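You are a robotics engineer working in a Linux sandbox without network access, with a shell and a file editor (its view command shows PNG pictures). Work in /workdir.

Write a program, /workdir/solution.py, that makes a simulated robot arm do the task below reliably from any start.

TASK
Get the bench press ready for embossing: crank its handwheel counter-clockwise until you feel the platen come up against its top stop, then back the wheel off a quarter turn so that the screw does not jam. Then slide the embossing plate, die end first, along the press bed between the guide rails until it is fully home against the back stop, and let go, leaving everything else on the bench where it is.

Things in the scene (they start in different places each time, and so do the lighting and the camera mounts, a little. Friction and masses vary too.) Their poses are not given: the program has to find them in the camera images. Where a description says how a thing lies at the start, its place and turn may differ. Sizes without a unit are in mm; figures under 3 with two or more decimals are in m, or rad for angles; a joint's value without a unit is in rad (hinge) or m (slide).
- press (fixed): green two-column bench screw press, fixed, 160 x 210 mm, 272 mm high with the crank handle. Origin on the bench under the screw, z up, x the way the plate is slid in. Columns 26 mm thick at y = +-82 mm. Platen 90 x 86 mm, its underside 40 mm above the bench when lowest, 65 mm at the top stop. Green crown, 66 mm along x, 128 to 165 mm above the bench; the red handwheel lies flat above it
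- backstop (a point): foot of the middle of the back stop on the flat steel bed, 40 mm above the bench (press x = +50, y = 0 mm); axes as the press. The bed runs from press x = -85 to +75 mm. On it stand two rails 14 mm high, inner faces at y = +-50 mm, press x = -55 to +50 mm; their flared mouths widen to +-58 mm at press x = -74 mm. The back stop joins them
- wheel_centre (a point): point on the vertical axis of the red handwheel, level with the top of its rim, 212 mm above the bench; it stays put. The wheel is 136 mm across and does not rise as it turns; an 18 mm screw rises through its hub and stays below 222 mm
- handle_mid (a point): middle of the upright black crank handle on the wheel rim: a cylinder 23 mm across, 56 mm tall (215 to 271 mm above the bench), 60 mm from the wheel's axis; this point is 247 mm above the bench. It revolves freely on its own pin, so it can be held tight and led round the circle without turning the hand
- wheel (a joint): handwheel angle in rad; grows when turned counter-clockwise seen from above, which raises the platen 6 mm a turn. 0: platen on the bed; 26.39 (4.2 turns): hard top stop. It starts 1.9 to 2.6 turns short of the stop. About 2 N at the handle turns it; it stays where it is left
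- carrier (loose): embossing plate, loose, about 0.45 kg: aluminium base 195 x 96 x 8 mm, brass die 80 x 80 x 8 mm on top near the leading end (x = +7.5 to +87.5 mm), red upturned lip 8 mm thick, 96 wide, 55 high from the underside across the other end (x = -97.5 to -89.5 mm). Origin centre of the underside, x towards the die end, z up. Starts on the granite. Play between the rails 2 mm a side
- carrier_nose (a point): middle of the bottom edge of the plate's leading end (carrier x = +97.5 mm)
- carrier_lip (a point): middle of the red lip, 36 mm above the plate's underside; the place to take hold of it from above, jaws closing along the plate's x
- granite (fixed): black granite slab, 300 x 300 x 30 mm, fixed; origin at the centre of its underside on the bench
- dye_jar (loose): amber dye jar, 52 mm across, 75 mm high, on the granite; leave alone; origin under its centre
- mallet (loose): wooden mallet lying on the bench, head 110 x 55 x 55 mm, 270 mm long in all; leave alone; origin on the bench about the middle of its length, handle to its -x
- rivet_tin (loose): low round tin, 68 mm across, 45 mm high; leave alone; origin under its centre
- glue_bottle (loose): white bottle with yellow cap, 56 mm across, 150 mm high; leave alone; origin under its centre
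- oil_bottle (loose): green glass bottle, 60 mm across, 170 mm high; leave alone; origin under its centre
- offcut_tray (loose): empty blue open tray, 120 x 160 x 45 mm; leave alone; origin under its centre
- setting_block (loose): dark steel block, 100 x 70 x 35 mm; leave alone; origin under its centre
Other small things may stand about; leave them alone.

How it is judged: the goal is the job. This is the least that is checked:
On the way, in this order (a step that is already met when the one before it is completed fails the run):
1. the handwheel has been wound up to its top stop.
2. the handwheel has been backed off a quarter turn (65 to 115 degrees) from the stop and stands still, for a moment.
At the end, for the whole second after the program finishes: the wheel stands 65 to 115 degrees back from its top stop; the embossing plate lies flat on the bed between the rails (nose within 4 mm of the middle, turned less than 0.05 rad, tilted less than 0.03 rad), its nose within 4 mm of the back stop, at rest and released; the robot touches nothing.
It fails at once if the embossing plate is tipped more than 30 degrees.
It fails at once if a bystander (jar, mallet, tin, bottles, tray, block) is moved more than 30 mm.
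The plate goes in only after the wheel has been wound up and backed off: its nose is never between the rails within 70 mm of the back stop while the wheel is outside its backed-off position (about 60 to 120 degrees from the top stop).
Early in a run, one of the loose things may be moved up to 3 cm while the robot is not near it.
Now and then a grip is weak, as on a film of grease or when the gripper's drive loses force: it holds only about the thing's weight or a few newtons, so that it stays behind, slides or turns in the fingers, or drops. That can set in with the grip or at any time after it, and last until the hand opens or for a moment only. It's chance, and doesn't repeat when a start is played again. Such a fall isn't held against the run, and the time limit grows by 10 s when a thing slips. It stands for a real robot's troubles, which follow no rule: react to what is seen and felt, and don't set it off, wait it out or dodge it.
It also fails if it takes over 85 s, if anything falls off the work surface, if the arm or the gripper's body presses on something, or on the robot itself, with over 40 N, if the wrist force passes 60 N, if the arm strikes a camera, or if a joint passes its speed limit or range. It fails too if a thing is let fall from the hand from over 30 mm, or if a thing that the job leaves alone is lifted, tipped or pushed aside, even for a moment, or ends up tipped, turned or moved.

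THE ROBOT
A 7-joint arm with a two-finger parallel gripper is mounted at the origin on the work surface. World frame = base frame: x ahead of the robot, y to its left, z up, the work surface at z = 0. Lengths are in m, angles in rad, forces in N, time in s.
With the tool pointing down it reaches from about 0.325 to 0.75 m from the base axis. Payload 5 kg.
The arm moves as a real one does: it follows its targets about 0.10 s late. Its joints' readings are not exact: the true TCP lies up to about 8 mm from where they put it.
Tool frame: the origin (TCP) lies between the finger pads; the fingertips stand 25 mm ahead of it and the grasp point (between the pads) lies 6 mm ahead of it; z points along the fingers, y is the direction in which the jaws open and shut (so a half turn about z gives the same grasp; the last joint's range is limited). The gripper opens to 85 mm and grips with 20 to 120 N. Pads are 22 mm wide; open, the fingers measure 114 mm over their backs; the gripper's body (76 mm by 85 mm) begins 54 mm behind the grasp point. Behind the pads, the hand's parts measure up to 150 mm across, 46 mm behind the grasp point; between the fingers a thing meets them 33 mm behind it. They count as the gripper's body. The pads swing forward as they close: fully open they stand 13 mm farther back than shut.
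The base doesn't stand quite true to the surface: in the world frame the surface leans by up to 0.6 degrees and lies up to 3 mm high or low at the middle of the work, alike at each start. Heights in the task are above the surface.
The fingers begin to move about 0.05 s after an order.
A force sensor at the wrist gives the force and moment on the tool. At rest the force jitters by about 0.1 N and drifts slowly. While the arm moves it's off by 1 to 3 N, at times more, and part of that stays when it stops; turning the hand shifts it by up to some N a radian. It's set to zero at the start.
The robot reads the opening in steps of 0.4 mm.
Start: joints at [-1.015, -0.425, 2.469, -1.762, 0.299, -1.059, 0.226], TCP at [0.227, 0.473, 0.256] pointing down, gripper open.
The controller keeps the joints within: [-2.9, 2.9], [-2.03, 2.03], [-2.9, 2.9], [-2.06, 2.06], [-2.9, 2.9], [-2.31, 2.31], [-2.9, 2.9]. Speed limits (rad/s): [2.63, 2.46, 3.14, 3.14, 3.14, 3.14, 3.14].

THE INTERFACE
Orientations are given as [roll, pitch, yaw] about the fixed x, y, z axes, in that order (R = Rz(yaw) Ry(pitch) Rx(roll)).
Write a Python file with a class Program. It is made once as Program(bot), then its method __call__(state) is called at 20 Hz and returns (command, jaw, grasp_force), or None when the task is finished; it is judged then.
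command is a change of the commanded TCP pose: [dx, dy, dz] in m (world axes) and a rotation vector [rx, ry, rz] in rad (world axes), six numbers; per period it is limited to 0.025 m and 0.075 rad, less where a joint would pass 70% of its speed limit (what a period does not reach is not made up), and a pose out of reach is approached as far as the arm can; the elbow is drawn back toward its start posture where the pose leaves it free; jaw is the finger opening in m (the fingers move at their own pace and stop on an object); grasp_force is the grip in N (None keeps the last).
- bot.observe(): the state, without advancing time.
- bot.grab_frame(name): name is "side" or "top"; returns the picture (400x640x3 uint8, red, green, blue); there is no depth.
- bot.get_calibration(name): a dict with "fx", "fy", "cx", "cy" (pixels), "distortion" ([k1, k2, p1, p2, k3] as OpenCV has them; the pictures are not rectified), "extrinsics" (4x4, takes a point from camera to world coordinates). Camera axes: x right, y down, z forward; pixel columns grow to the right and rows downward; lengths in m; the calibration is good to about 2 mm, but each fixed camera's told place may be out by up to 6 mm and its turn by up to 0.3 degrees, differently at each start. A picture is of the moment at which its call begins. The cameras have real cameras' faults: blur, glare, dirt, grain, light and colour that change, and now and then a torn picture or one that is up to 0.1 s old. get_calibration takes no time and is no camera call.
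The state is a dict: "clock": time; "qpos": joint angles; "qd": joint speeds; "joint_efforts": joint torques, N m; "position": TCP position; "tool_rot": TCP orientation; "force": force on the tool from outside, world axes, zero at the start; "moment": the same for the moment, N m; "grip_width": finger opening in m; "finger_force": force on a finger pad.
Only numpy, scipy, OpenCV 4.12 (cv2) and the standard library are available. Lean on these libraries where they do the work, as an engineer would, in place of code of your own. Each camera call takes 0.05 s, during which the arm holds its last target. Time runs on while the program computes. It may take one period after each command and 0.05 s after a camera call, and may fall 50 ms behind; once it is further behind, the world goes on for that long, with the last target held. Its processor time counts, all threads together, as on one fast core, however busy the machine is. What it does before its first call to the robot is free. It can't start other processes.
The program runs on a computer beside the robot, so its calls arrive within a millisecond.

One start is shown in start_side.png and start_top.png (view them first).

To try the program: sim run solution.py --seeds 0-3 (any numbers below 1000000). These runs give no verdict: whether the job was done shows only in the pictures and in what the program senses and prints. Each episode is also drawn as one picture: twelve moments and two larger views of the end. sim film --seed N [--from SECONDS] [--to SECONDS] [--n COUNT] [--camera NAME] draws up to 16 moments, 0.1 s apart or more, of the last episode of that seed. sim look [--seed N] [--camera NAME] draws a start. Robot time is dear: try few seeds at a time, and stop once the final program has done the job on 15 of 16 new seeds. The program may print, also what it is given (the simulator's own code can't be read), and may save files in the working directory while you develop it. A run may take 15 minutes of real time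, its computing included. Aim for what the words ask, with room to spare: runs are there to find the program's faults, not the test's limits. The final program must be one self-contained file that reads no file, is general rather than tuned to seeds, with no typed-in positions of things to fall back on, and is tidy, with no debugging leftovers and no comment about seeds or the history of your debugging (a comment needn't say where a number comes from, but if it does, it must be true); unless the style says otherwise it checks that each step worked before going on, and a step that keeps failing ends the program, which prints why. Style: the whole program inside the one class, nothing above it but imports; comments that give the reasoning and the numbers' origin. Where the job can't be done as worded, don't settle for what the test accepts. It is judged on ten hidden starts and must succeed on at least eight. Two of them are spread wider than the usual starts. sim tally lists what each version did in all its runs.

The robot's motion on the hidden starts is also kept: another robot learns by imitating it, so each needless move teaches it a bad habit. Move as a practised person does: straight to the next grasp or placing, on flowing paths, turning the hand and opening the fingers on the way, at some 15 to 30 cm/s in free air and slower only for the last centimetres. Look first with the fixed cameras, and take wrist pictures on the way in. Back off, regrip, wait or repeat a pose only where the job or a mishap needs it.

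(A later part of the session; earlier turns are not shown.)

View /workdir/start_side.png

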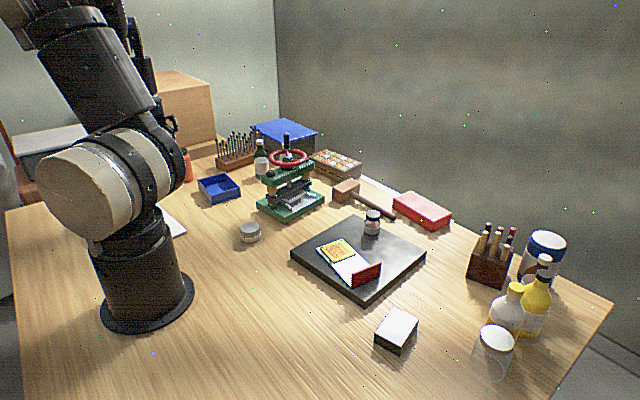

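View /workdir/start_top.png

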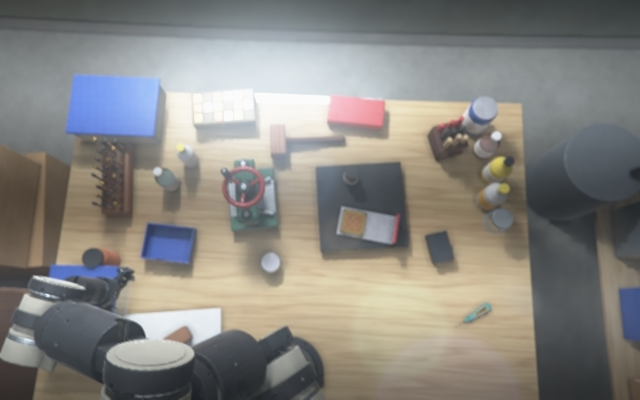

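View /workdir/pics/ends.png

```bash
cd /workdir; cat solution.py | head -c 29000; grep drawn fin2.txt | head -3
```

```bash
cd /workdir; cat solution.py | tail -c +29001
```

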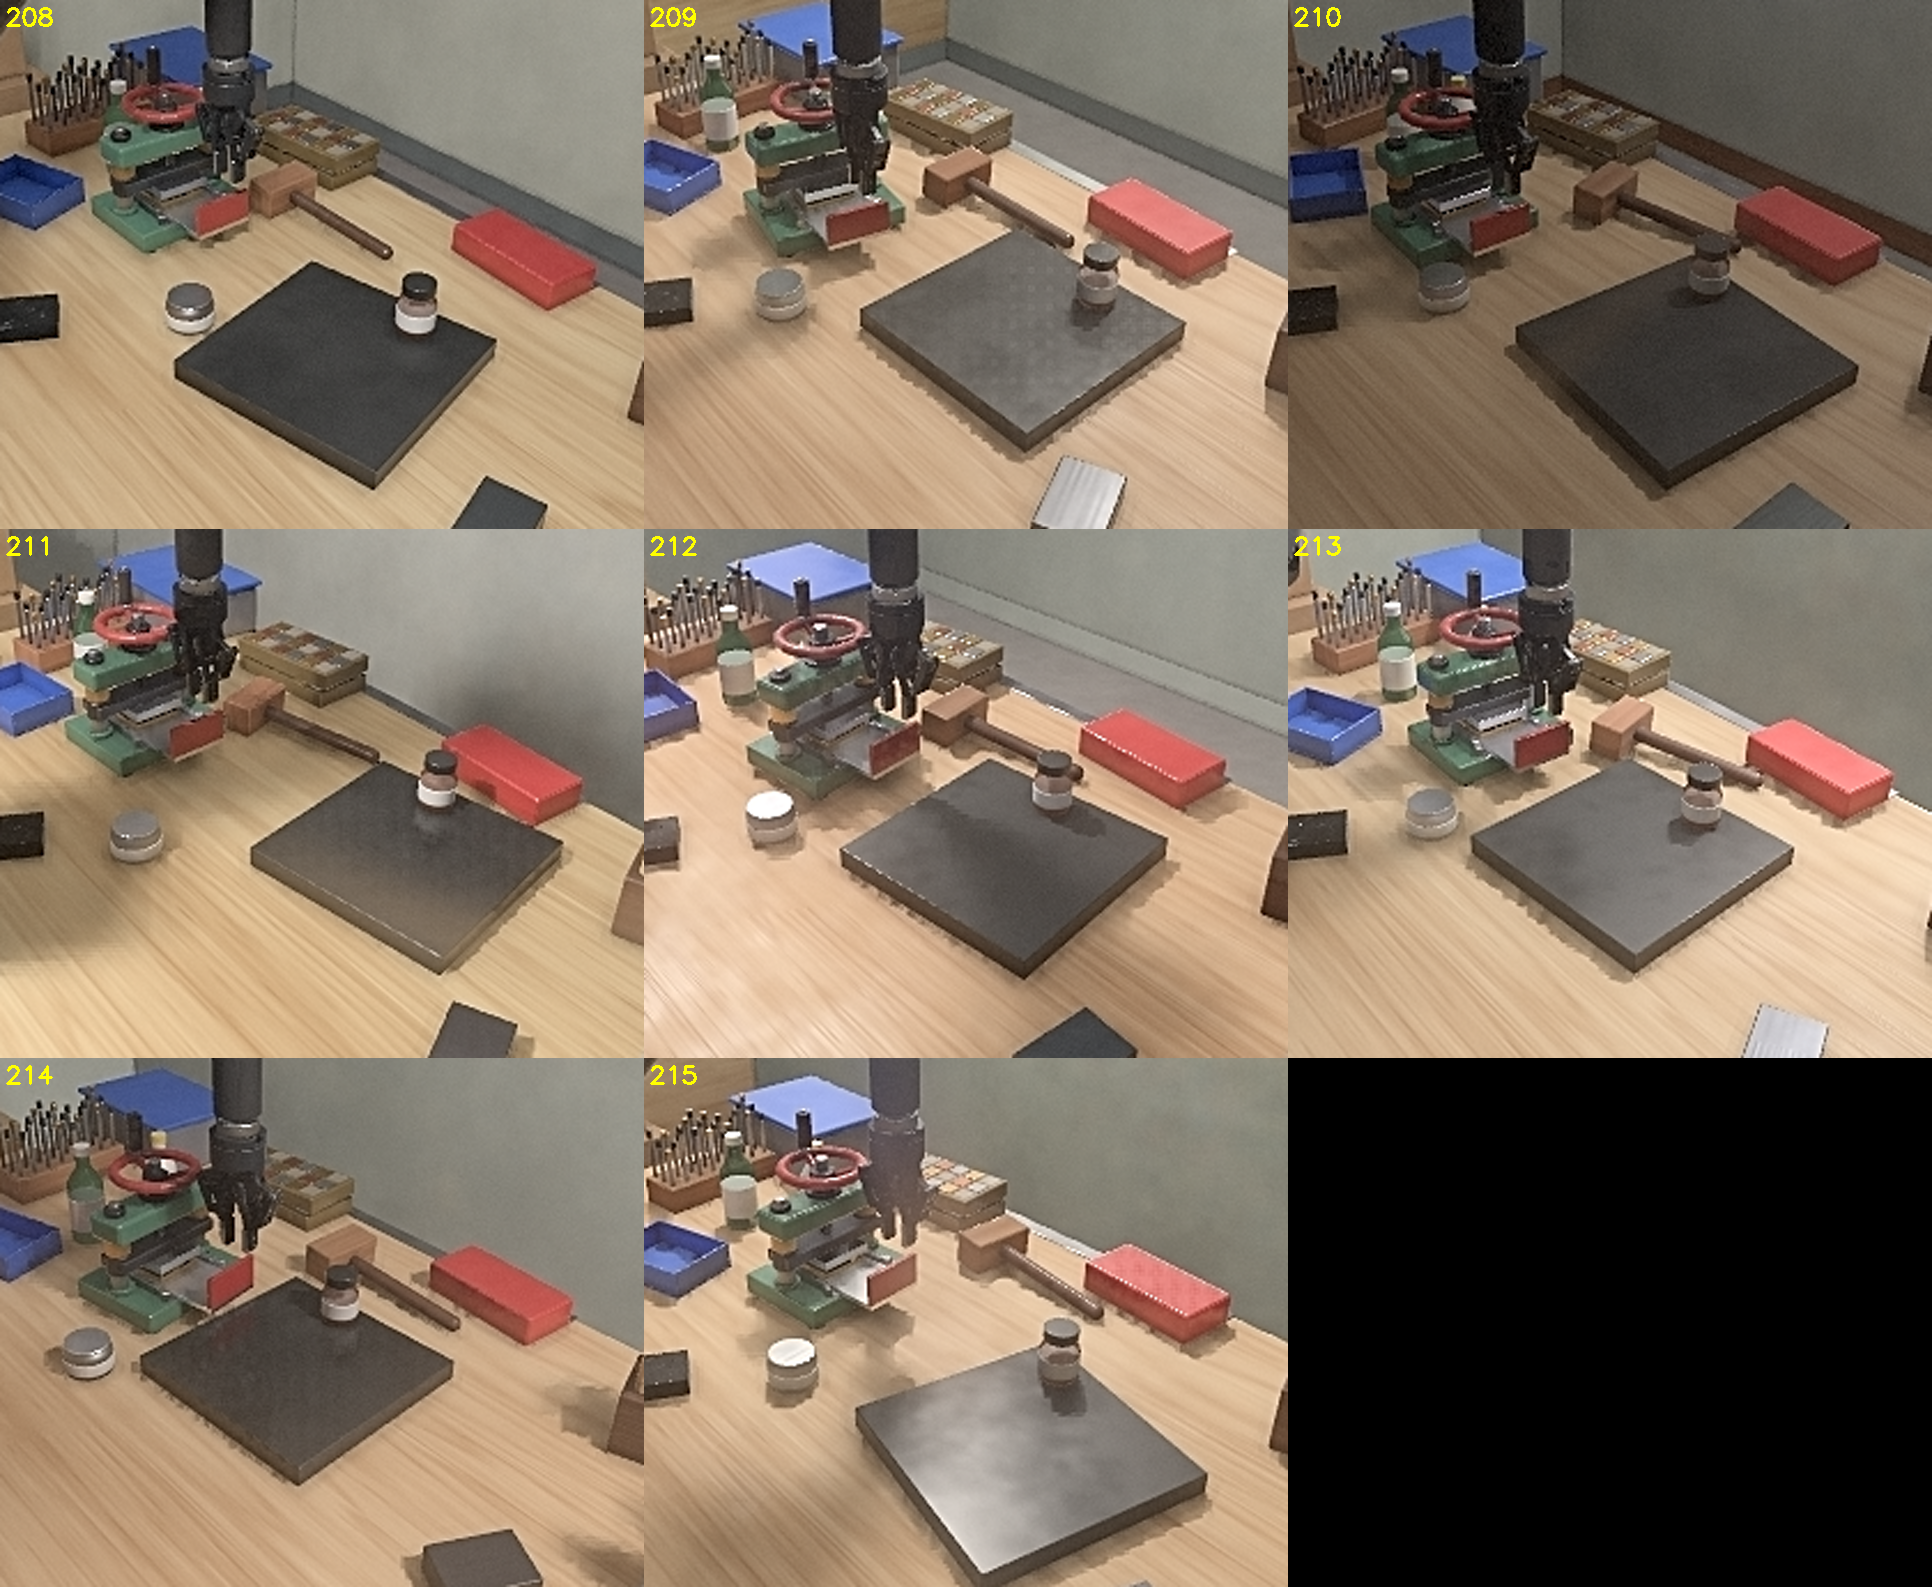

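```text
import cv2
import numpy as np
from scipy.interpolate import BSpline
from scipy.ndimage import gaussian_filter1d
from scipy.spatial.transform import Rotation


class Program:
    """Wind the press up to its stop, back it off a quarter turn, and slide the embossing plate home.

    Things are found by fitting their outlines to both cameras. Cameras and arm may each be out by
    several mm, so the wheel's axis, as felt while cranking, ties the cameras to the arm, and the
    last millimetres are done by feel. The job is a generator that yields one command a period.
    """

    DT = 0.05
    UP = np.array([0.0, 0.0, 1.0])
    TRIES = 6
    JOINT_SPEEDS = np.array([2.63, 2.46, 3.14, 3.14, 3.14, 3.14, 3.14])

    # Sizes are the task's. Boxes are (x0, x1, y0, y1, z0, z1) in the thing's own frame.
    # The press's foot and crown; the foot's heights and the crown's length were fitted to pictures.
    PRESS_BOXES = np.array([[-85, 75, -105, 105, 6, 34], [-33, 33, -100, 100, 128, 165]]) / 1e3
    # The plate's base, die and lip. Its origin here is where the TCP holds it: in the lip, 45 mm up,
    # which leaves the fingertips 12 mm above the base.
    HOLD = 0.045
    PLATE_BOXES = np.array([[4, 191, -48, 48, -45, -37], [101, 181, -40, 40, -37, -29],
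                            [-4, 4, -48, 48, -45, 10]]) / 1e3
    MIDDLE, NOSE = 0.0935, 0.191  # ahead of the lip
    GRANITE_Z, BED_Z, RIM_Z = 0.030, 0.040, 0.204
    CRANK = 0.060
    HANDLE_Z = 0.257  # TCP: fingertips 10 mm above the screw, palm 13 mm above the handle
    STOP = 26.39  # wheel angle; the pictures show that the handle is on the press's +x at angle 0
    ENTRY, HOME = -0.074, 0.050  # press x of the rails' mouth (11 mm in on the bed) and of the back stop
    JAR_RADIUS, JAR_HEIGHT = 0.026, 0.075

    # The handle needs only the lightest grip; the plate hangs from one end (0.4 N m) and needs a firm one.
    LIGHT_GRIP, FIRM_GRIP = 20, 90

    def __init__(self, bot):
        self.bot = bot
        self.rng = np.random.default_rng(0)
        self.cams = {name: self.make_camera(name) for name in ("top", "side")}
        self.press = self.plate = self.granite = self.jar = None  # as found in the pictures
        self.angle = self.stop = None  # bearings of the handle, now and at the top stop
        self.axis = self.axis_cov = self.radius = self.slope = None  # the circle round which the hand leads it
        self.held_higher = 0.0  # how far above HOLD the lip is gripped
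        self.sense(bot.observe())
        self.aim, self.aim_rot = self.pos, Rotation.from_euler("xyz", self.state["tool_rot"])
        self.jaw, self.squeeze, self.speed = 0.07, self.LIGHT_GRIP, 0.0
        self.trail = [self.aim] * 3
        self.tare()
        self.job = self.run()

    def __call__(self, state):
        self.sense(state)
        try:
            return next(self.job, None)
        except RuntimeError as why:
            print("Stopped:", why)
            return None

    # ------------------------------------------------------------------ the job

    def run(self):
        self.survey()
        yield from self.set_wheel()
        yield from self.load_plate()
        print("Done: the wheel is backed off and the plate is home.")

    def survey(self):
        """Find everything before moving. True fits score about 1.4 (plate), 1.0 (press), 0.9 up (handle)."""
        for _ in range(self.TRIES):
            self.look()
            self.plate, plate_score = self.find_plate()
            views, press_score = self.find_press()
            self.align_cameras(views, self.merge_views(views))
            self.angle, handle_score = self.find_handle(0, 2 * np.pi)
            if plate_score > 0.6 and press_score > 0.6 and handle_score > 0.5:
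                break
            self.cams = {name: self.make_camera(name) for name in self.cams}
        else:
            raise RuntimeError("the plate, the press or its handle cannot be made out in the pictures")
        self.granite = self.find_granite()
        # Angles are the handle's bearing in the world, counted on through whole turns.
        # The stop is 1.9 to 2.6 turns ahead, so its bearing tells where to expect it.
        halfway = self.angle + 2.25 * 2 * np.pi
        self.stop = halfway + self.wrap(self.press[5] + self.STOP - halfway)

    # ------------------------------------------------------------------ the wheel

    def set_wheel(self):
        wound = False
        for _ in range(self.TRIES):
            if (yield from self.take_handle()):
                wound = wound or (yield from self.wind_up())
                if wound and (yield from self.back_off()):
                    self.jaw = 0.05
                    yield self.step()
                    return
            print("The handle slipped or stuck: taking hold again.")
            yield from self.release(self.state["grip_width"] + 0.025)
            yield from self.reach([self.aim + 0.09 * self.UP], self.aim_rot)
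            self.look()
            self.angle, score = self.find_handle(self.angle - 2, self.angle + 0.5)
            if score < 0.3:
                raise RuntimeError("the handle cannot be found again")
        raise RuntimeError("the wheel could not be wound up and backed off")

    def take_handle(self):
        """Come down over the handle, jaws along the side camera's line of sight, and grip it.

        Closing finds the handle along the jaws. Across them the pads are only 22 mm wide, and that
        is the direction in which this camera then sees, on the way down, where the hand really is.
        """
        goal = self.press[:3] + self.CRANK * self.radial(self.angle) + self.HANDLE_Z * self.UP
        sight = self.bearing(goal - self.cams["side"]["eye"])
        rot = self.hand([0, 0, 0, 0, 0, sight])
        self.jaw = 0.07
        yield from self.reach(self.arch(goal + 0.025 * self.UP, goal[2] + 0.085), rot, end_speed=0.09)
        goal -= self.hand_error(sight)
        yield from self.reach([goal + 0.008 * self.UP, goal], rot)
        yield from self.grip(0.023, self.LIGHT_GRIP)
        self.axis = self.aim - self.CRANK * self.radial(self.angle)
        self.axis_cov = 0.006 ** 2 * np.eye(2)  # the closing fingers may have nudged the wheel
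        self.radius, self.slope = self.CRANK, np.zeros(3)
        return self.has_handle()

    def has_handle(self):
        return 0.019 < self.state["grip_width"] < 0.027

    def lead(self, turn):
        """One period of leading the handle round by that angle, giving way to the load on it.

        The held handle is as stiff as about 8 N/mm sideways and 50 N/mm upright; with the arm's
        lag an upright gain of 0.03 mm/N a period oscillates, so about a quarter of that is used.
        """
        self.track_axis()
        self.ease_grip()
        out = self.radial(self.bearing(self.pos - self.axis))
        chord = self.CRANK * (self.radial(self.angle + turn) - self.radial(self.angle))
        upward = self.force[2]
        self.angle += turn
        self.radius += 2e-5 * (self.force @ out)
        self.slope += 0.015 * upward * chord  # the circle leans a little in the arm's measure
        self.axis[2] += 0.7e-5 * upward + self.slope @ chord
        return self.step(self.axis + self.radius * self.radial(self.angle) + 0.3e-5 * upward * self.UP)

    def track_axis(self):
        """Kalman filter on the wheel's axis, which is 60 mm from the hand wherever that is.

        In logged runs this held to 0.2 mm once the hand's flex of 0.026 mm/N was taken out.
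        """
        arm = (self.pos + 2.6e-5 * self.force - self.axis)[:2]
        out = arm / np.linalg.norm(arm)
        gain = self.axis_cov @ out / (out @ self.axis_cov @ out + 0.0006 ** 2)
        shift = gain * (np.linalg.norm(arm) - self.CRANK)
        self.axis_cov += 0.0001 ** 2 * np.eye(2) - np.outer(gain, out @ self.axis_cov)
        self.axis[:2] += shift
        self.angle -= shift @ self.radial(self.angle + np.pi / 2)[:2] / self.CRANK  # so the target does not jump

    def ease_grip(self):
        """Hold the handle with some 15 N, so that the pads slide on it before the wrist is overloaded.

        The pads give about 50 N/mm. If their force fades the fingers close on, and so show a lost handle.
        """
        pinch = self.state["finger_force"]
        change = 6e-6 * (pinch - 15) if pinch > 4 else -0.003
        self.jaw = max(self.jaw, self.state["grip_width"] - 0.0004) + change

    def wind_up(self):
        """Crank until the stop is felt. False if the handle is lost or sticks elsewhere."""
        rate, gripped_axis, limit = 0, self.axis.copy(), self.stop + 2 * np.pi
        while self.has_handle():
            if self.angle > self.stop + 0.5:  # not there: it can only be at the same bearing a turn later
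                self.stop += 2 * np.pi
                if self.angle > limit:
                    raise RuntimeError("the wheel turns on and on without meeting its stop")
            ahead = self.stop - self.angle
            reached = self.angle + self.wrap(self.bearing(self.pos - self.axis) - self.angle)
            drag = -self.force @ self.radial(reached + np.pi / 2)
            # Turning takes 2 to 4 N at a creep, with jolts of some 10 N at full speed.
            if drag > (11 if ahead < 0.12 else 20):
                if abs(self.wrap(ahead)) > 0.5:
                    yield self.lead(reached - self.angle)
                    return False
                print(f"Top stop felt ({drag:.0f} N), {np.degrees(reached - self.stop):+.0f} deg from where expected.")
                self.stop = self.angle = reached
                self.tie_cameras_to_arm(gripped_axis)
                return True
            rate = min(rate + 1.6 * self.DT, self.crank_rate())
            yield self.lead(rate * self.DT)
        return False

    def crank_rate(self):
        """The fastest rad/s from which gentle braking (brisk braking makes the arm bob) meets every limit ahead.

        The last 5 degrees before the stop are crept. Within 0.46 m of the base the elbow reaches its
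        limit and the shoulder has to swing instead, which at speed wrenches the handle.
        """
        ahead = np.linspace(0, 1.5, 76)
        handle = self.axis + self.CRANK * self.radial(self.angle + ahead)
        limits = np.where(np.hypot(handle[:, 0], handle[:, 1]) < 0.46, 0.6, 2.1)
        limits[self.angle + ahead > self.stop - 0.09] = 0.2
        return np.sqrt(limits ** 2 + 2 * 1.6 * ahead).min()

    def tie_cameras_to_arm(self, gripped_axis):
        """Take the wheel's axis, in the arm's own measure, as the press's place.

        If it has moved far along the pads since the grip, that is only the handle sliding in them.
        """
        pads = self.aim_rot.apply([1, 0, 0])
        axis = self.axis - self.beyond((self.axis - gripped_axis) @ pads, 0.004) * pads
        self.align_cameras([self.press] * 2, np.r_[axis[:2], self.press[2:]])

    def back_off(self):
        """A quarter turn back. While the handle is between the 22 mm pads it is within 11 degrees of the hand."""
        start, end = self.angle, self.stop - np.pi / 2
        for share in self.ease(np.arange(1, 33) / 30):  # the last two periods let the arm catch up
            yield self.lead(start + share * (end - start) - self.angle)
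            if not self.has_handle():
                return False
        return abs(self.wrap(self.bearing(self.pos - self.axis) - end)) < np.radians(10)

    # ------------------------------------------------------------------ the plate

    def load_plate(self):
        # Plate or jar may have been moved during the cranking; this look is taken while the fingers open.
        self.locate_plate()
        self.jar = self.find_jar()
        level_zero = None
        for _ in range(self.TRIES):
            yield from self.reach_lip()
            yield from self.grip(0.008, self.FIRM_GRIP, rise=0.0005)
            # Tilting the hand shifts the sensor's zero, and the plate is carried level.
            if level_zero is None or not self.plate_is_tilted():
                level_zero = self.zero
            self.zero = level_zero
            if self.has_plate() and (yield from self.bring_to_bed()) and (yield from self.slide_home()):
                yield from self.release(0.03)
                yield from self.reach([self.aim + 0.04 * self.UP,
                                       self.aim + 0.07 * self.UP - 0.015 * self.radial(self.press[5])], self.aim_rot)
                if self.seen_home():
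                    return
                print("The plate is not lying home: taking hold again.")
            else:
                print("The plate slipped or stuck: taking hold again.")
                yield from self.recover_plate()
        raise RuntimeError("the plate could not be brought home")

    def locate_plate(self):
        """Fit the plate in both cameras where it was last; if it fits badly there, search wider."""
        for _ in range(self.TRIES):
            self.look()
            pose, score = self.fit(self.plate_model, self.plate, [0.005, 0.005, 0.003, 0, 0, 0.02], count=150)
            if score < 1.15:
                pose, score = max((self.fit_askew(start) for start in (self.plate, self.find_plate()[0])),
                                  key=lambda found: found[1])
            if score > 0.7:
                self.plate = pose
                return
        raise RuntimeError("the plate cannot be found again")

    def reach_lip(self):
        rot, lip_up = self.hand(self.plate), self.turn(self.plate).apply(self.UP)
        if not self.plate_is_tilted() and self.over_slab(self.plate[:3] + self.MIDDLE * self.radial(self.plate[5])):
            self.plate[2] = self.GRANITE_Z + self.HOLD  # better known than the cameras can tell it
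        # If the tail lies on the bench close to the slab, the lip is taken higher up,
        # so that the outer fingertip (25 mm below the TCP) stays above the slab.
        beside_slab = self.over_slab(self.plate[:3] - 0.035 * self.radial(self.plate[5]))
        self.held_higher = np.clip(self.GRANITE_Z + 0.033 - self.plate[2], 0, 0.018) if beside_slab else 0
        goal = self.plate[:3] + self.held_higher * lip_up
        speed = 0.08 if self.plate[2] > 0.06 else 0.025
        if np.linalg.norm(goal - self.aim) > 0.1:
            descent = [self.away_from_base(goal + 0.16 * lip_up, 0.5), goal + 0.075 * lip_up, goal + 0.05 * lip_up,
                       goal + 0.025 * lip_up]
            yield from self.reach(self.way_from_wheel(goal) + descent, rot, end_speed=speed)
        self.jaw = 0.032
        if np.linalg.norm(goal - self.aim) > 0.003 or (rot * self.aim_rot.inv()).magnitude() > 0.03:
            yield from self.reach([goal], rot, speed=speed)

    def over_slab(self, point):
        return np.abs(self.turn(self.granite).inv().apply(point - self.granite[:3])[:2]).max() < 0.15

    @staticmethod
    def away_from_base(point, radius):
        """The point, moved out to at least that radius: closer in, at height, the shoulder has to whip round."""
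        return np.r_[point[:2] * max(1, radius / np.linalg.norm(point[:2])), point[2]]

    def elbow_is_left(self):
        return self.state["qpos"][1] < 0

    def way_from_wheel(self, goal):
        """Corners that lift the hand off the handle (271 mm) and lead it towards the goal.

        The arm starts with its elbow on the left. In that posture joint 1 reaches its limit over the
        slab, the elbow stays above (0.42, 0), and the forearm reaches 0.37 m from there (link lengths
        from the joint readings). To go farther the hand swings in on a 0.43 m arc, 0.39 m high: the
        upper arm passes through upright and the elbow comes out on the right, with joint 1 free.
        """
        if np.linalg.norm((self.aim - self.press[:3])[:2]) > 0.1:
            return []
        over = np.r_[self.aim[:2], max(self.aim[2], self.HANDLE_Z + 0.068)]
        too_far = np.hypot(goal[0] - 0.42, goal[1]) > 0.335
        too_near = goal[0] < 0.39 or self.on_bed(self.ENTRY)[0] < 0.44  # there the elbow is at its limit as well
        if self.elbow_is_left() and (too_far or too_near):
            onward = list(0.43 * self.radial(np.radians([14, -8, -30])) + 0.39 * self.UP)
        else:
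            onward = [self.away_from_base(np.r_[(over + share * (goal - over))[:2], over[2]], 0.52)
                      for share in (0.45, 0.8)]
        return [over, over + 0.2 * (onward[0] - over), *onward]

    def plate_is_tilted(self):
        return np.abs(self.plate[3:5]).max() > 0.05

    def has_plate(self):
        return 0.0045 < self.state["grip_width"] < 0.012

    def grip_is_firm(self):
        return self.has_plate() and self.state["finger_force"] > 0.75 * self.squeeze

    def overhang(self):
        """The plate's nose-down moment on the hand: 0.4 N m in the air, less once the nose rests on something."""
        return self.moment @ self.aim_rot.apply([-1, 0, 0])

    def on_bed(self, x, above=0.0, slant=0.0):
        """The plate's pose with its nose on the bed's centre line at press x, turned by slant about the nose."""
        yaw = self.press[5] + slant
        nose = self.press[:3] + x * self.radial(self.press[5]) + (self.BED_Z + self.HOLD + above) * self.UP
        return np.r_[nose - self.NOSE * self.radial(yaw), 0, 0, yaw]

    def nose_x(self, lip):
        """Press x of the nose of the plate in the hand."""
        return (lip + self.aim_rot.apply([0, -self.NOSE, 0]) - self.press[:3]) @ self.radial(self.press[5])

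    def best_slant(self, x, slants):
        """Of these slants the least that keeps the tail 12 mm off the jar (0.1 rad must gain 2 mm), and its gap."""
        poses = np.array([self.on_bed(x, slant=slant) for slant in slants])
        gaps = self.gap_to_plate(self.jar, poses[:, :3], poses[:, 5]) - self.JAR_RADIUS
        best = np.argmax(np.minimum(gaps, 0.012) - 0.02 * np.abs(slants) + 4 * np.minimum(gaps - 0.008, 0))
        return slants[best], gaps[best]

    def entry_pose(self):
        """Where the nose is lowered on to the bed, from 11 mm above it.

        The jar can stand just before the press. Then the plate goes in slanted (within the
        0.4 rad of the rails' flare), and if that is not enough it is lowered farther in.
        """
        for x in self.ENTRY + np.array([0, 0.007, 0.014]):
            slant, gap = self.best_slant(x, np.arange(-35, 36) / 100)
            if gap > 0.007:
                return self.on_bed(x, self.held_higher + 0.011, slant)
        raise RuntimeError("the jar leaves no way into the press")

    def bring_to_bed(self):
        """Carry the plate to the press and rest its nose on the bed. False if it slips or meets something."""
        start, x, bed = self.aim, self.nose_x(self.aim), self.on_bed(0, self.held_higher)[2]
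        if x > self.ENTRY + 0.02:  # already between the rails: only the tail needs raising
            return (yield from self.travel([np.r_[start[:2], bed]], self.hand(self.press), speed=0.04))

        def slipped():
            return not self.grip_is_firm() or (self.pos[2] > start[2] + 0.012 and self.overhang() < 0.15)

        if x > self.ENTRY - 0.03 or self.plate_is_tilted():
            # From where a slip left it: level it first, clear of the press's foot.
            clear = start - max(x - self.ENTRY + 0.03, 0) * self.radial(self.press[5])
            clear[2] = max(bed + 0.025, start[2] + 0.01)
            if not (yield from self.travel([clear], self.hand([0, 0, 0, 0, 0, self.plate[5]]), speed=0.08,
                                           abort=lambda: not self.grip_is_firm())):
                return False
        entry = self.entry_pose()
        arrived = yield from self.travel(self.route(entry), self.hand(entry), speed=0.2, end_speed=0.02, abort=slipped)
        if self.nose_x(self.aim) < self.ENTRY - 0.004:
            return False
        # The bed's height is known to some 6 mm, so it is felt for, at 16 mm/s.
        while self.aim[2] > bed - 0.015:
            yield self.step(self.aim - 0.0008 * self.UP)
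            if not (arrived and self.grip_is_firm()):  # the nose has sunk on to the bed, and can be pushed on
                yield from self.travel([np.r_[entry[:2], bed + 0.003]], self.hand(entry), speed=0.05)
                return self.has_plate()
            if self.overhang() < 0.17:
                yield self.step(np.r_[self.aim[:2], self.pos[2]])
                return True
        return False

    def route(self, entry):
        """The most direct curve to the press that passes the jar (by 25 mm if there is room), or else one over it.

        The plate's underside rides 68 mm up: above tin (45) and mallet (55), yet low enough that
        it tips only 20 degrees if it turns in the fingers.
        """
        end, forward = entry[:3], self.radial(entry[5])
        across = np.cross(self.UP, forward)

        def corners(height, share, swerve):
            first, last = np.r_[self.aim[:2], height], np.r_[end[:2], height]
            via = first + share * (last - first) + swerve * across
            return [first, first + 0.25 * (via - first), via, last + 0.3 * (via - last), last, end]

        for swerve in sorted(np.arange(-9, 10) * 0.02, key=abs):
            for share in (0.5, 0.3, 0.7, 0.99):
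                route = corners(self.on_bed(0, self.held_higher + 0.028)[2], share, swerve)
                points, _, turned = self.curve(route)
                yaw = self.plate[5] + turned * self.wrap(entry[5] - self.plate[5])
                gap = self.gap_to_plate(self.jar, points, yaw) - self.JAR_RADIUS
                if gap.min() > min(0.025, 0.9 * gap[0], 0.9 * gap[-1]):
                    return route
        above_jar = self.GRANITE_Z + self.JAR_HEIGHT + 0.025
        *across_top, last, end = corners(above_jar + self.HOLD + self.held_higher, 0.5, 0)
        return [*across_top, last, last - 0.02 * self.UP, end]

    def slide_home(self):
        """Push the plate along the bed, giving way to rails and bed, until the back stop is felt."""
        forward = self.radial(self.press[5])
        across = np.cross(self.UP, forward)
        slant = (self.aim_rot * self.hand(self.press).inv()).as_rotvec()[2]
        speed, friction, snags, brushed = 0, 0, 0, False
        while self.has_plate():
            left = self.HOME - self.nose_x(self.pos)
            near = abs(left) < 0.009
            resistance = -self.force @ forward
            if not near:
                friction += 0.2 * (resistance - friction)
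            if resistance > (friction + 6 if near else 12) or left < -0.009:
                yield self.step(self.aim + (self.pos - self.aim) @ forward * forward)
                if near:
                    print(f"Back stop felt ({resistance:.0f} N), {-1e3 * left:+.0f} mm from where expected.")
                    return True
                speed, snags = 0, snags + 1
                if snags > 10:  # giving way has not freed it: draw it right out
                    out = self.aim + (self.ENTRY - 0.02 - self.nose_x(self.aim)) * forward
                    yield from self.travel([out], self.aim_rot, speed=0.06)
                    return False
            # A rail's push on the nose shows far more cleanly in the moment than in the force.
            # At the first brush the middle is at least the 2 mm of play away.
            rub = self.beyond(self.moment[2], 0.06)
            sideways = np.clip(1.5e-3 * rub, -6e-4, 6e-4)
            if not brushed and abs(rub) > 0.04:
                brushed, sideways = True, 0.0015 * np.sign(rub)
            # What remains of the moment about the middle of the engaged length means a skewed plate.
            skew = self.moment[2] - (self.NOSE - max(0.105 - left, 0) / 2) * (self.force @ across)
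            swing = np.clip(2e-3 * self.beyond(skew, 0.4), -1e-3, 1e-3)
            # Between the whole weight (-4.5 N) and none is normal, give or take the sensor's error.
            rise = np.clip(2e-5 * self.beyond(self.force[2] + 2.5, 4), -3e-4, 3e-4)
            # A slanted plate straightens about its nose as its tail gets past the jar.
            less = slant - np.clip(slant, -0.01, 0.01) * np.linspace(1, 0, 4)
            straighten = self.best_slant(self.HOME - left, less)[0] - slant
            tail = -self.NOSE * straighten * self.radial(self.press[5] + slant + np.pi / 2)
            slant += straighten
            yield self.step(self.aim + speed * self.DT * forward + sideways * across + rise * self.UP + tail,
                            Rotation.from_rotvec((swing + straighten) * self.UP) * self.aim_rot)
            # Gently through the flared mouth (the first 20 of 124 mm) and over the last 8 mm.
            pace = 0.08 if left < 0.104 else 0.03
            if abs(slant) > 0.01 or (left > 0.104 and abs(rub) > 0.04):
                pace = 0.01
            speed = min(speed + 0.015, pace, 0.012 + 2.5 * max(left - 0.008, 0))
        return False

    def seen_home(self):
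        """Check that the plate stayed where it was felt to be; one camera can tell to some 7 mm."""
        self.look(("side",))
        home = self.on_bed(self.HOME)
        self.plate, score = self.fit(self.tail_model, home, [0.004, 0.004, 0, 0, 0, 0], [self.cams["side"]])
        hidden = score < 0.4  # then what was felt must do
        return hidden or np.linalg.norm((self.plate - home)[:2]) < 0.013

    def recover_plate(self):
        """Put the plate down where it is, let go, and see how it lies."""
        yield from self.halt()
        if self.has_plate():
            # The tail lands stiffly (some 30 N/mm) and may have sunk in the fingers:
            # creep the last part of the way, and let go 6 mm short.
            down = (self.GRANITE_Z if self.over_slab(self.pos) else 0) + self.HOLD + self.held_higher
            for z, speed in ((down + 0.02, 0.06), (down + 0.006, 0.012)):
                below = np.r_[self.aim[:2], z]
                if z < self.aim[2] and not (yield from self.travel([below], self.aim_rot, speed, end_speed=0.012)):
                    break
        between_fingers = self.has_plate()
        yield from self.release(0.032)
        self.plate = np.r_[self.pos, (self.aim_rot * self.hand(np.zeros(6)).inv()).as_euler("xyz")]
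        if between_fingers:  # then its place is known, and the side camera can tell its height and tilt
            self.look(("side",))
            pose, score = self.fit_askew(self.plate, 0.0005, [self.cams["side"]])
            if score > 0.7:
                self.plate[2:5] = pose[2:5]
                return
        # The arm hides the plate from the top camera until the hand has moved to the elbow's side.
        forward = self.radial(self.press[5])
        way = [self.aim + self.aim_rot.apply([0, 0, -0.06]), np.r_[self.aim[:2], 0.24]]
        if self.elbow_is_left():
            way += [np.r_[point[:2], self.HANDLE_Z + 0.085] for point in (self.aim, self.press[:3] + 0.05 * forward)]
        else:
            way += [np.r_[self.aim[:2], 0.26] - max(self.nose_x(self.aim) + 0.26, 0) * forward]
        yield from self.reach(way, self.hand(self.press))
        self.locate_plate()

    # ------------------------------------------------------------------ moving and feeling

    def sense(self, state):
        self.state, self.pos = state, np.array(state["position"])

    def tare(self):
        """The wrist sensor drifts with every move, so it is zeroed anew just before each grip."""
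        self.zero = self.state

    @property
    def force(self):
        return np.subtract(self.state["force"], self.zero["force"])

    @property
    def moment(self):
        return np.subtract(self.state["moment"], self.zero["moment"])

    def hand(self, pose):
        """The hand pointing down on a thing at that pose, jaws closing along the thing's x."""
        return self.turn(pose) * Rotation.from_euler("xyz", [np.pi, 0, -np.pi / 2])

    def step(self, point=None, rot=None):
        """The command that moves the target to the given pose (by default it stays)."""
        point = self.aim if point is None else point
        rot = self.aim_rot if rot is None else rot
        command = np.r_[point - self.aim, (rot * self.aim_rot.inv()).as_rotvec()]
        self.aim, self.aim_rot, self.speed = point, rot, np.linalg.norm(command[:3]) / self.DT
        self.trail = self.trail[1:] + [point]
        return command, self.jaw, self.squeeze

    def halt(self, periods=4):
        for _ in range(periods):
            yield self.step()

    def arch(self, goal, height):
        """Corners that rise to a height, cross over and come straight down on the goal."""
        first, last = np.r_[self.aim[:2], height], np.r_[goal[:2], height]
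        radius = min(np.linalg.norm(last - first) / 4 + np.linalg.norm(last[:2]), 0.52)
        across = [self.away_from_base(first + share * (last - first), radius) for share in (0.3, 0.75)]
        return [first, *across, last, (last + goal) / 2, goal]

    def curve(self, corners):
        """A smooseed 208 drawn, picture: /workdir/pics/film_70_208.png
seed 209 drawn, picture: /workdir/pics/film_70_209.png
seed 210 drawn, picture: /workdir/pics/film_70_210.png
```

```text
th path from the target that rounds the corners: points, lengths run, share of the turn made."""
        control = np.array([self.aim, *corners])
        degree = min(2, len(corners))
        knots = np.pad(np.linspace(0, 1, len(control) - degree + 1), degree, mode="edge")
        points = BSpline(knots, control, degree)(np.linspace(0, 1, 150))
        run = np.r_[0, np.cumsum(np.linalg.norm(np.diff(points, axis=0), axis=1) + 1e-8)]
        return points, run, self.ease(run / (0.85 * run[-1]))

    def travel(self, corners, rot, speed=0.3, end_speed=0.0, abort=lambda: False):
        """Follow a curve, turning the hand on the way. False if aborted or if something is touched."""
        points, run, turned = self.curve(corners)
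        start_rot, start_force = self.aim_rot, self.force
        turn = (rot * start_rot.inv()).as_rotvec()
        # Speed within 1.3 rad/s of turning, 0.8 m/s2 in bends, 0.7 speeding up and 0.35 slowing down.
        bend = np.linalg.norm(np.gradient(np.gradient(points, run, axis=0), run, axis=0), axis=1)
        cap = np.minimum(min(speed, 0.73 * run[-1] / (np.linalg.norm(turn) + 1e-6)) ** 2, 0.8 / (bend + 1e-6) + 4e-4)
        cap[0], cap[-1] = min(cap[0], self.speed ** 2), end_speed ** 2
        ahead = run[None] - run[:, None]
        pace = np.sqrt((cap + 2 * np.where(ahead > 0, 0.35, -0.7) * ahead).min(1))
        times = np.r_[0, np.cumsum(2 * np.diff(run) / (pace[1:] + pace[:-1]))]
        times *= max(1, np.sqrt(5 * np.linalg.norm(turn)) / times[-1])  # a snatched turn makes the arm sway
        t, tick, throttle = 0, times[-1] / (int(times[-1] / self.DT) + 1) + 1e-9, 1
        while t < times[-1]:
            # Ease off well before a joint reaches the 70% of its speed at which commands are cut short.
            busiest = np.abs(self.state["qd"] / self.JOINT_SPEEDS).max()
            folded = self.state["qpos"][3] < -1.9 and self.speed > 0.16  # at the elbow's limit the others race
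            throttle = np.clip(1 - 2 * (busiest - 0.33), 0.4, np.clip(throttle + (-0.1 if folded else 0.05), 0.4, 1))
            t += throttle * tick
            *point, share = (np.interp(t, times, column) for column in (*points.T, turned))
            yield self.step(np.array(point), Rotation.from_rotvec(share * turn) * start_rot)
            if min(np.linalg.norm(self.force - start_force), np.linalg.norm(self.force)) > 14:
                yield self.step(self.pos)
                return False
            if abort():
                return False
        return True

    def reach(self, corners, rot, **pace):
        """Travel with an empty hand, which should meet nothing."""
        if not (yield from self.travel(corners, rot, **pace)):
            yield from self.travel([self.aim + 0.02 * self.UP], self.aim_rot)
            raise RuntimeError("the hand met something in its way")
        # The arm runs three commands behind. If it is elsewhere some were cut short, and are not made up.
        if np.linalg.norm(self.pos - self.trail[0]) > 0.005:
            yield from self.halt(12)
            self.aim, self.aim_rot = self.pos, Rotation.from_euler("xyz", self.state["tool_rot"])
            yield from self.travel(corners[-1:], rot, speed=0.06)
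            if np.linalg.norm(self.pos - self.trail[0]) > 0.008:
                raise RuntimeError("the arm cannot reach where it has to go")

    def grip(self, thickness, squeeze, rise=0.0):
        """Close on a thing by feel. If one finger arrives first, the opening tells how far off centre the hand is."""
        self.squeeze = self.LIGHT_GRIP
        yield from self.halt(2)
        for _ in range(10):  # a fingertip resting on something would spoil the zero
            if self.state["force"][2] > 4:
                yield self.step(self.aim + 0.001 * self.UP)
        self.tare()
        jaws = self.aim_rot.apply([0, 1, 0])
        centred = False
        while self.jaw > thickness - 0.002:
            push, slack = self.force @ jaws, self.state["grip_width"] - thickness
            # A push on a pad, about 0.17 m below the sensor, shows in force and moment together.
            felt = abs(push) > 0.4 and np.sign(push) * self.moment @ np.cross(jaws, self.UP) > 0.12
            if felt and not centred and slack > 0.003:
                centred, self.jaw = True, self.state["grip_width"]
                for _ in range(4):
                    yield self.step(self.aim + np.sign(push) * slack / 8 * jaws)
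            self.jaw -= 0.0035 if self.jaw > thickness + 0.004 else 0.002
            # The arm settles its last mm slowly; it must not do so once the pads have bitten.
            yield self.step(np.r_[self.aim[:2], self.pos[2]] if 0.002 < slack < 0.007 else None)
        self.squeeze, self.jaw = squeeze, 0.0
        for _ in range(3):  # the pads swing forward as they bite: give way to that
            yield self.step(self.aim + 2e-5 * (self.force @ jaws) * jaws + (rise + 6e-6 * self.force[2]) * self.UP)

    def release(self, opening):
        self.jaw = opening
        for _ in range(20):
            yield self.step()
            if self.state["grip_width"] > opening - 0.008:
                return
        raise RuntimeError("the fingers do not open")

    @staticmethod
    def wrap(angle):
        return (angle + np.pi) % (2 * np.pi) - np.pi

    @staticmethod
    def ease(share):
        share = np.minimum(share, 1)
        return share * share * (3 - 2 * share)

    @staticmethod
    def beyond(value, band):
        return value - np.clip(value, -band, band)

    # ------------------------------------------------------------------ pictures

    def make_camera(self, name):
        cal = self.bot.get_calibration(name)
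        K = np.array([[cal["fx"], 0, cal["cx"]], [0, cal["fy"], cal["cy"]], [0, 0, 1]])
        to_world = np.array(cal["extrinsics"])
        maps = cv2.initUndistortRectifyMap(K, np.array(cal["distortion"]), None, K, (640, 400), cv2.CV_32FC1)
        return {"P": K @ np.linalg.inv(to_world)[:3], "eye": to_world[:3, 3], "maps": maps}

    def look(self, names=("top", "side"), frames=3):
        """Take pictures; the median of three is rid of some grain and of a torn one."""
        for name in names:
            shots = [self.bot.grab_frame(name) for _ in range(frames)]
            a, b, c = shots[0], shots[frames // 2], shots[-1]
            self.develop(self.cams[name], cv2.max(cv2.min(a, b), cv2.min(cv2.max(a, b), c)))

    @staticmethod
    def develop(cam, picture):
        """Turn a picture into cue maps, each scaled by its surroundings so that light and glare drop out."""
        rgb = cv2.remap(picture, *cam["maps"], cv2.INTER_LINEAR, borderMode=cv2.BORDER_REPLICATE)
        rgb = cv2.GaussianBlur(rgb.astype(np.float32), (5, 5), 0.7)
        r, g, b = cv2.split(rgb)
        grey = (r + g + b) / 3
        xx = xy = yy = 0
        for channel in (grey, r - g, 0.5 * (g - b)):
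            dx, dy = cv2.Scharr(channel, -1, 1, 0, scale=1 / 32), cv2.Scharr(channel, -1, 0, 1, scale=1 / 32)
            xx, xy, yy = xx + dx * dx, xy + dx * dy, yy + dy * dy
        slope = np.sqrt(xx + yy) + 1e-3
        scale = 2 / (slope * (slope + 2 * cv2.blur(slope, (21, 21)) + 1))
        mean = cv2.blur(grey, (41, 41))
        contrast = cv2.blur(np.abs(grey - mean), (41, 41)) + 3
        cam.update(rgb=rgb,
                   edge=cv2.merge([(xx - yy) * scale, 2 * xy * scale]),  # gradient at doubled angle: no sign
                   red=np.clip((r - g - np.abs(g - b)) / contrast, 0, 1),
                   green=np.clip(2 * (g - r) / contrast, -1, 1),
                   yellow=np.clip((g - b) / contrast, 0, 1),
                   light=np.clip(0.5 * (grey - mean) / contrast, -1, 1))

    @staticmethod
    def project(cam, points):
        h = points @ cam["P"][:, :3].T + cam["P"][:, 3]
        return h[..., :2] / h[..., 2:]

    def plan_view(self, cue, z, cell):
        """The top camera's cue map over the arm's reach, on the plane at height z, and each cell's place."""
        x, y = np.mgrid[0.1:0.9:cell, -0.75:0.75:cell]
        places = np.dstack([x, y, np.full_like(x, z)])
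        cam = self.cams["top"]
        return cv2.remap(cam[cue], self.project(cam, places).astype(np.float32), None, cv2.INTER_LINEAR), places

    # ------------------------------------------------------------------ model fitting
    # A pose is (x, y, z, roll, pitch, yaw). A model is a list of (cue, weight, points, directions):
    # points in the thing's frame at which that cue is expected, and for edges the way they run.

    @staticmethod
    def turn(pose):
        return Rotation.from_euler("xyz", np.asarray(pose)[..., 3:])

    def eye_in(self, cam, pose):
        return self.turn(pose).inv().apply(cam["eye"] - pose[:3])

    @staticmethod
    def lattice(x, y, z):
        return np.stack(np.meshgrid(x, y, z), -1).reshape(-1, 3)

    @staticmethod
    def radial(angle):
        return np.stack([np.cos(angle), np.sin(angle), np.zeros_like(angle)], -1)

    @staticmethod
    def bearing(vector):
        return np.arctan2(vector[1], vector[0])

    @staticmethod
    def in_sight(points, eye, boxes):
        """Which points no box hides from the eye (slab test, on boxes shrunk by 0.5 mm)."""
        ray = (eye - points)[:, None] + 1e-9
        t0 = (boxes[:, ::2] + 5e-4 - points[:, None]) / ray
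        t1 = (boxes[:, 1::2] - 5e-4 - points[:, None]) / ray
        return ~(np.maximum(np.minimum(t0, t1).max(2), 0) < np.maximum(t0, t1).min(2)).any(1)

    def box_edges(self, boxes, eye, step):
        points, directions = [], []
        for box in boxes.reshape(-1, 3, 2):
            for axis, (low, high) in enumerate(box):
                spans = list(box)
                spans[axis] = np.linspace(low, high, int((high - low) / step) + 1)[1:-1]
                points.append(self.lattice(*spans))
                directions.append(np.tile(np.eye(3)[axis], (len(points[-1]), 1)))
        points, directions = np.vstack(points), np.vstack(directions)
        seen = self.in_sight(points, eye, boxes)
        return points[seen], directions[seen]

    @staticmethod
    def tube_edges(axis, directions, radius, eye):
        """The two outlines of a round bar along the given axis points."""
        directions = np.broadcast_to(directions, axis.shape)
        side = np.cross(directions, eye - axis)
        side *= radius / np.linalg.norm(side, axis=1, keepdims=True)
        return np.vstack([axis + side, axis - side]), np.vstack([directions, directions])

    def score(self, cam, model, poses):
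        """How well the picture bears out the model, for each of the poses."""
        A = (cam["P"][:, :3] @ self.turn(poses).as_matrix()).astype(np.float32).reshape(-1, 3)
        t = (poses[:, :3] @ cam["P"][:, :3].T + cam["P"][:, 3]).astype(np.float32)[..., None]
        total = 0
        for cue, weight, points, directions in model:
            h = (A @ points.T.astype(np.float32)).reshape(len(poses), 3, -1) + t
            u, v = h[:, 0] / h[:, 2], h[:, 1] / h[:, 2]
            found = cv2.remap(cam[cue], u, v, cv2.INTER_LINEAR)
            if directions is not None:
                d = (A @ directions.T.astype(np.float32)).reshape(len(poses), 3, -1)
                du, dv = d[:, 0] - u * d[:, 2], d[:, 1] - v * d[:, 2]
                found = (found[..., 0] * (dv * dv - du * du) - found[..., 1] * 2 * du * dv) / (du * du + dv * dv)
            total = total + weight * found.mean(1)
        return total

    def fit(self, build, pose, spread, cams=None, count=80, rounds=8):
        """Cross-entropy search about a pose; returns the best pose and its score, averaged over the cameras."""
        cams = cams or list(self.cams.values())
        models = [build(self.eye_in(cam, pose)) for cam in cams]
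        cov = np.diag(np.square(spread))
        for _ in range(rounds):
            poses = self.rng.multivariate_normal(pose, cov, count)
            poses[0] = pose
            scores = np.mean([self.score(cam, model, poses) for cam, model in zip(cams, models)], 0)
            best = poses[np.argsort(-scores)[:10]]
            pose = best[0]
            cov = 0.25 * cov + 0.5 * (best - pose).T @ (best - pose) / len(best)
        return pose, scores.max()

    # ------------------------------------------------------------------ the things

    def wheel_model(self, eye):
        out = self.radial(np.linspace(0, 2 * np.pi, 36, endpoint=False))
        rim = self.CRANK * out + self.RIM_Z * self.UP
        return [("red", 0.3, rim, None), ("edge", 0.4, *self.tube_edges(rim, np.cross(self.UP, out), 0.008, eye))]

    def press_model(self, eye):
        foot = self.lattice(np.linspace(-0.075, 0.065, 8), [-0.098, -0.075, 0.075, 0.098], self.PRESS_BOXES[0, 5])
        crown = self.lattice([-0.025, 0.025], np.linspace(-0.095, 0.095, 10), self.PRESS_BOXES[1, 5])
        paint = np.vstack([foot[self.in_sight(foot, eye, self.PRESS_BOXES)], crown])
        return self.wheel_model(eye) + [("green", 0.15, paint, None),
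                                        ("edge", 1, *self.box_edges(self.PRESS_BOXES, eye, 0.01))]

    def handle_model(self, eye):
        """The handle on the wheel's x axis; it stands at the end of one of three spokes, and hides the rim."""
        bar = self.lattice(self.CRANK, 0, np.linspace(0.22, 0.265, 10))
        outline = self.tube_edges(bar, self.UP, 0.0115, eye)
        core = self.tube_edges(bar, self.UP, 0.005, eye)[0]
        beside = self.tube_edges(bar, self.UP, 0.018, eye)[0]
        spokes = np.vstack([r * self.radial(np.radians([0, 120, 240])) for r in (0.028, 0.034, 0.040, 0.046)])
        broadside = np.linalg.norm(eye[:2]) / np.linalg.norm(eye)  # seen end-on, its outline says little
        return [("edge", 2 * broadside, *outline), ("light", -0.6, core, None), ("light", 0.3, beside, None),
                ("red", -0.3, core, None), ("red", 0.7, spokes + 0.2 * self.UP, None)]

    def plate_model(self, eye):
        across = np.linspace(-0.035, 0.035, 5)
        die = self.lattice(np.linspace(0.108, 0.174, 4), across, self.PLATE_BOXES[1, 5])
        bare = self.lattice([0.055, 0.075, 0.09], across, self.PLATE_BOXES[0, 5])
        lip = self.lattice(0, 1.2 * across, [-0.015, -0.005, 0.005])
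        return [("edge", 1, *self.box_edges(self.PLATE_BOXES, eye, 0.012)), ("red", 0.25, lip, None),
                ("yellow", 0.2, die, None), ("yellow", -0.2, bare, None)]

    def tail_model(self, eye):
        """The part of the plate that stays outside the press."""
        (_, _, points, directions), lip = self.plate_model(eye)[:2]
        outside = points[:, 0] < 0.06
        return [("edge", 1, points[outside], directions[outside]), lip]

    def hand_model(self, eye):
        """The round gripper body and wrist above the TCP, as measured in the side camera's pictures."""
        parts = [(0.038, 0.095, 0.135), (0.031, 0.17, 0.22)]
        return [("edge", 0.5, *self.tube_edges(self.lattice(0, 0, np.linspace(low, high, 12)), self.UP, radius, eye))
                for radius, low, high in parts]

    def granite_model(self, eye):
        """A dark square on the lighter bench; its outline is the same from any eye above."""
        out = np.repeat(self.radial(np.arange(4) * np.pi / 2), 8, axis=0)
        along = np.cross(self.UP, out)
        rim = 0.15 * out + np.tile(np.linspace(-0.135, 0.135, 8), 4)[:, None] * along
        return [("edge", 1, rim, along), ("light", -1, rim - 0.012 * out, None), ("light", 1, rim + 0.012 * out, None)]

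    def jar_model(self, eye):
        """A white label under a black lid, their sizes read off the pictures."""
        body = self.lattice(0, 0, np.linspace(0.006, 0.04, 6))
        front = self.radial(self.bearing(eye) + np.linspace(-1, 1, 7))
        along = np.cross(self.UP, front)
        foot, lid = self.JAR_RADIUS * front, self.JAR_HEIGHT * self.UP
        return [("edge", 0.8, *self.tube_edges(body, self.UP, self.JAR_RADIUS, eye)),
                ("edge", 0.8, foot + 0.005 * self.UP, along), ("edge", 0.4, foot + 0.038 * self.UP, along),
                ("edge", 0.3, lid - 0.022 * front, along), ("light", 1, foot + 0.022 * self.UP, None),
                ("light", -0.5, lid + 0.012 * front, None), ("light", -0.5, 1.45 * foot, None)]

    def find_press(self):
        """The press as each camera places it, and the lower of the two scores."""
        cell = 0.004
        red, places = self.plan_view("red", self.RIM_Z, cell)
        ring = cv2.circle(np.zeros((45, 45), np.float32), (22, 22), round(self.CRANK / cell), 1, 3)
        match = cv2.filter2D(red, -1, ring - ring.mean())
        # Under glare other red things can outshine the wheel, so several rings are tried, at every turn.
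        poses = []
        for _ in range(8):
            col, row = cv2.minMaxLoc(match)[3]
            cv2.circle(match, (col, row), 25, 0, -1)
            poses += [[*places[row, col, :2], 0, 0, 0, yaw] for yaw in np.radians(np.arange(0, 360, 2))]
        poses = np.array(poses)
        pose = poses[np.argmax(self.score(self.cams["top"], self.press_model(self.UP), poses))]
        # The press is nearly the same from both ends; its mouth is the end towards the plate.
        if self.radial(pose[5]) @ (pose - self.plate)[:3] < 0:
            pose[5] -= np.pi
        views = []
        for cam in self.cams.values():
            rough, _ = self.fit(self.press_model, pose, [0.008, 0.008, 0, 0, 0, 0.05], [cam], 200, 4)
            views.append(self.fit(self.press_model, rough, [0.002, 0.002, 0, 0, 0, 0.02], [cam]))
            pose = views[0][0]
        return np.array([view[0] for view in views]), min(view[1] for view in views)

    def find_handle(self, low, high):
        """The handle's bearing between the two given, and its score."""
        angles = np.arange(low, high, np.radians(1))
        poses = np.c_[np.tile(self.press[:5], (len(angles), 1)), angles]
        # The outlines depend on the line of sight, so the model is made anew for each short arc.
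        scores = np.concatenate([np.mean([self.score(cam, self.handle_model(self.eye_in(cam, arc.mean(0))), arc)
                                          for cam in self.cams.values()], 0) for arc in np.array_split(poses, 18)])
        scores = gaussian_filter1d(scores, 2)
        return angles[np.argmax(scores)], scores.max()

    def hand_error(self, sight):
        """How far the side camera sees the hand to one side of where the joints put it."""
        place = self.bot.observe()["position"]
        self.look(("side",), frames=1)
        cam = self.cams["side"]
        shifts = np.outer(np.arange(-0.016, 0.016, 0.0005), self.radial(sight + np.pi / 2))
        scores = self.score(cam, self.hand_model(cam["eye"] - place), np.pad(place + shifts, ((0, 0), (0, 3))))
        scores = gaussian_filter1d(scores, 2)
        return shifts[np.argmax(scores)] if scores.max() > 0.4 else np.zeros(3)

    def find_plate(self):
        """Search the whole bench for the plate on its black slab, with a rough sketch of it at every turn."""
        cell = 0.008
        rgb, places = self.plan_view("rgb", self.GRANITE_Z + 0.01, cell)
        x, y = np.mgrid[-15:16, -15:16] * cell
        matches = []
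        for yaw in np.radians(np.arange(0, 360, 12)):
            u, v = x * np.cos(yaw) + y * np.sin(yaw) + self.MIDDLE, y * np.cos(yaw) - x * np.sin(yaw)
            sketch = np.zeros((*x.shape, 3), np.float32)
            for box, colour in zip(self.PLATE_BOXES, [(1, 1, 1), (1.2, 0.8, 0), (1.2, 0, 0)]):
                sketch[(box[0] <= u) & (u <= box[1]) & (np.abs(v) <= box[3])] = colour
            near = (np.abs(u - self.MIDDLE) < 0.115) & (np.abs(v) < 0.08)
            sketch[near] -= sketch[near].mean(0)
            _, value, _, (col, row) = cv2.minMaxLoc(cv2.matchTemplate(rgb, sketch, cv2.TM_CCOEFF_NORMED))
            lip = places[row + 15, col + 15] - self.MIDDLE * self.radial(yaw)
            matches.append((value, *lip[:2], self.GRANITE_Z + self.HOLD, 0, 0, yaw))
        fits = [self.fit(self.plate_model, np.array(match[1:]), [0.008, 0.008, 0, 0, 0, 0.08], [self.cams["top"]], 120)
                for match in sorted(matches)[-5:]]
        return max(fits, key=lambda found: found[1])

    def fit_askew(self, start, stray=0.015, cams=None):
        """Fit a plate that may lie on the bench, on the slab, or leaning from the slab or the bed."""
        lies = [(0, 0), (0, -0.25), (0.03, 0), (0.03, -0.08), (0.035, 0.18), (0.05, 0.27)]  # tail's height, pitch
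        fits = [self.fit(self.plate_model, np.r_[start[:2], z + self.HOLD, 0, pitch, start[5]],
                         [stray, stray, 0.005, 0.02, 0.04, 0.02 + 4 * stray], cams, 200, 6) for z, pitch in lies]
        pose, _ = max(fits, key=lambda found: found[1])
        spread = np.array([stray / 6, stray / 6, 0.003, 0.02, 0.02, 0.025])
        pose, _ = self.fit(self.plate_model, pose, spread, cams, 200)
        free = np.abs(pose) >= [0, 0, 0, 0.12, 0.06, 0]  # a smaller tilt is the fit's own error
        return self.fit(self.plate_model, pose * free, spread * free, cams, 200)

    def find_granite(self):
        """The slab is sought under the plate."""
        top = self.cams["top"]
        span = np.arange(-0.12, 0.121, 0.012)
        tries = self.lattice(span, span, np.radians(np.arange(0, 90, 6)))
        middle = self.plate[:3] + self.MIDDLE * self.radial(self.plate[5]) - self.HOLD * self.UP
        poses = np.r_[middle, 0, 0, 0] + np.insert(tries, [2, 2, 2], 0, axis=1)
        pose = poses[np.argmax(self.score(top, self.granite_model(self.UP), poses))]
        return self.fit(self.granite_model, pose, [0.006, 0.006, 0, 0, 0, 0.05], [top])[0]

    def find_jar(self):
        """The jar stands somewhere on the slab beside the plate."""
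        span = np.arange(-0.14, 0.141, 0.004)
        spots = self.granite[:3] + self.turn(self.granite).apply(self.lattice(span, span, 0))
        spots = spots[self.gap_to_plate(spots, self.plate[:3], self.plate[5]) > self.JAR_RADIUS]
        poses = np.pad(spots, ((0, 0), (0, 3)))
        scores = sum(self.score(cam, self.jar_model(cam["eye"] - self.granite[:3]), poses)
                     for cam in self.cams.values())
        return self.fit(self.jar_model, poses[np.argmax(scores)], [0.002, 0.002, 0, 0, 0, 0], rounds=3)[0][:3]

    def gap_to_plate(self, point, lip, yaw):
        """Distance in plan from a point to the outline of a plate with that lip and yaw."""
        along = np.abs(((point - lip) * self.radial(yaw)).sum(-1) - self.MIDDLE) - 0.0975
        across = np.abs(((point - lip) * self.radial(yaw + np.pi / 2)).sum(-1)) - 0.048
        return np.hypot(np.maximum(along, 0), np.maximum(across, 0))

    def merge_views(self, views):
        """Least-squares meeting of the two rays to the wheel, each good to some 4 mm, at a height good to 2."""
        wheel = self.RIM_Z * self.UP
        A = 4 * np.outer(self.UP, self.UP)
        b = A @ wheel
        for cam, view in zip(self.cams.values(), views):
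            ray = view[:3] + wheel - cam["eye"]
            across = np.eye(3) - np.outer(ray, ray) / (ray @ ray)
            A, b = A + across, b + across @ cam["eye"]
        return np.r_[np.linalg.solve(A, b) - wheel, 0, 0, views[:, 5].mean()]

    def align_cameras(self, views, press):
        """Adopt a pose for the press, and shift each camera's picture from its own view to agree with it."""
        self.press, wheel = press, self.RIM_Z * self.UP
        for cam, view in zip(self.cams.values(), views):
            shift = self.project(cam, view[:3] + wheel) - self.project(cam, press[:3] + wheel)
            cam["P"][:2] += np.outer(shift, cam["P"][2])
```

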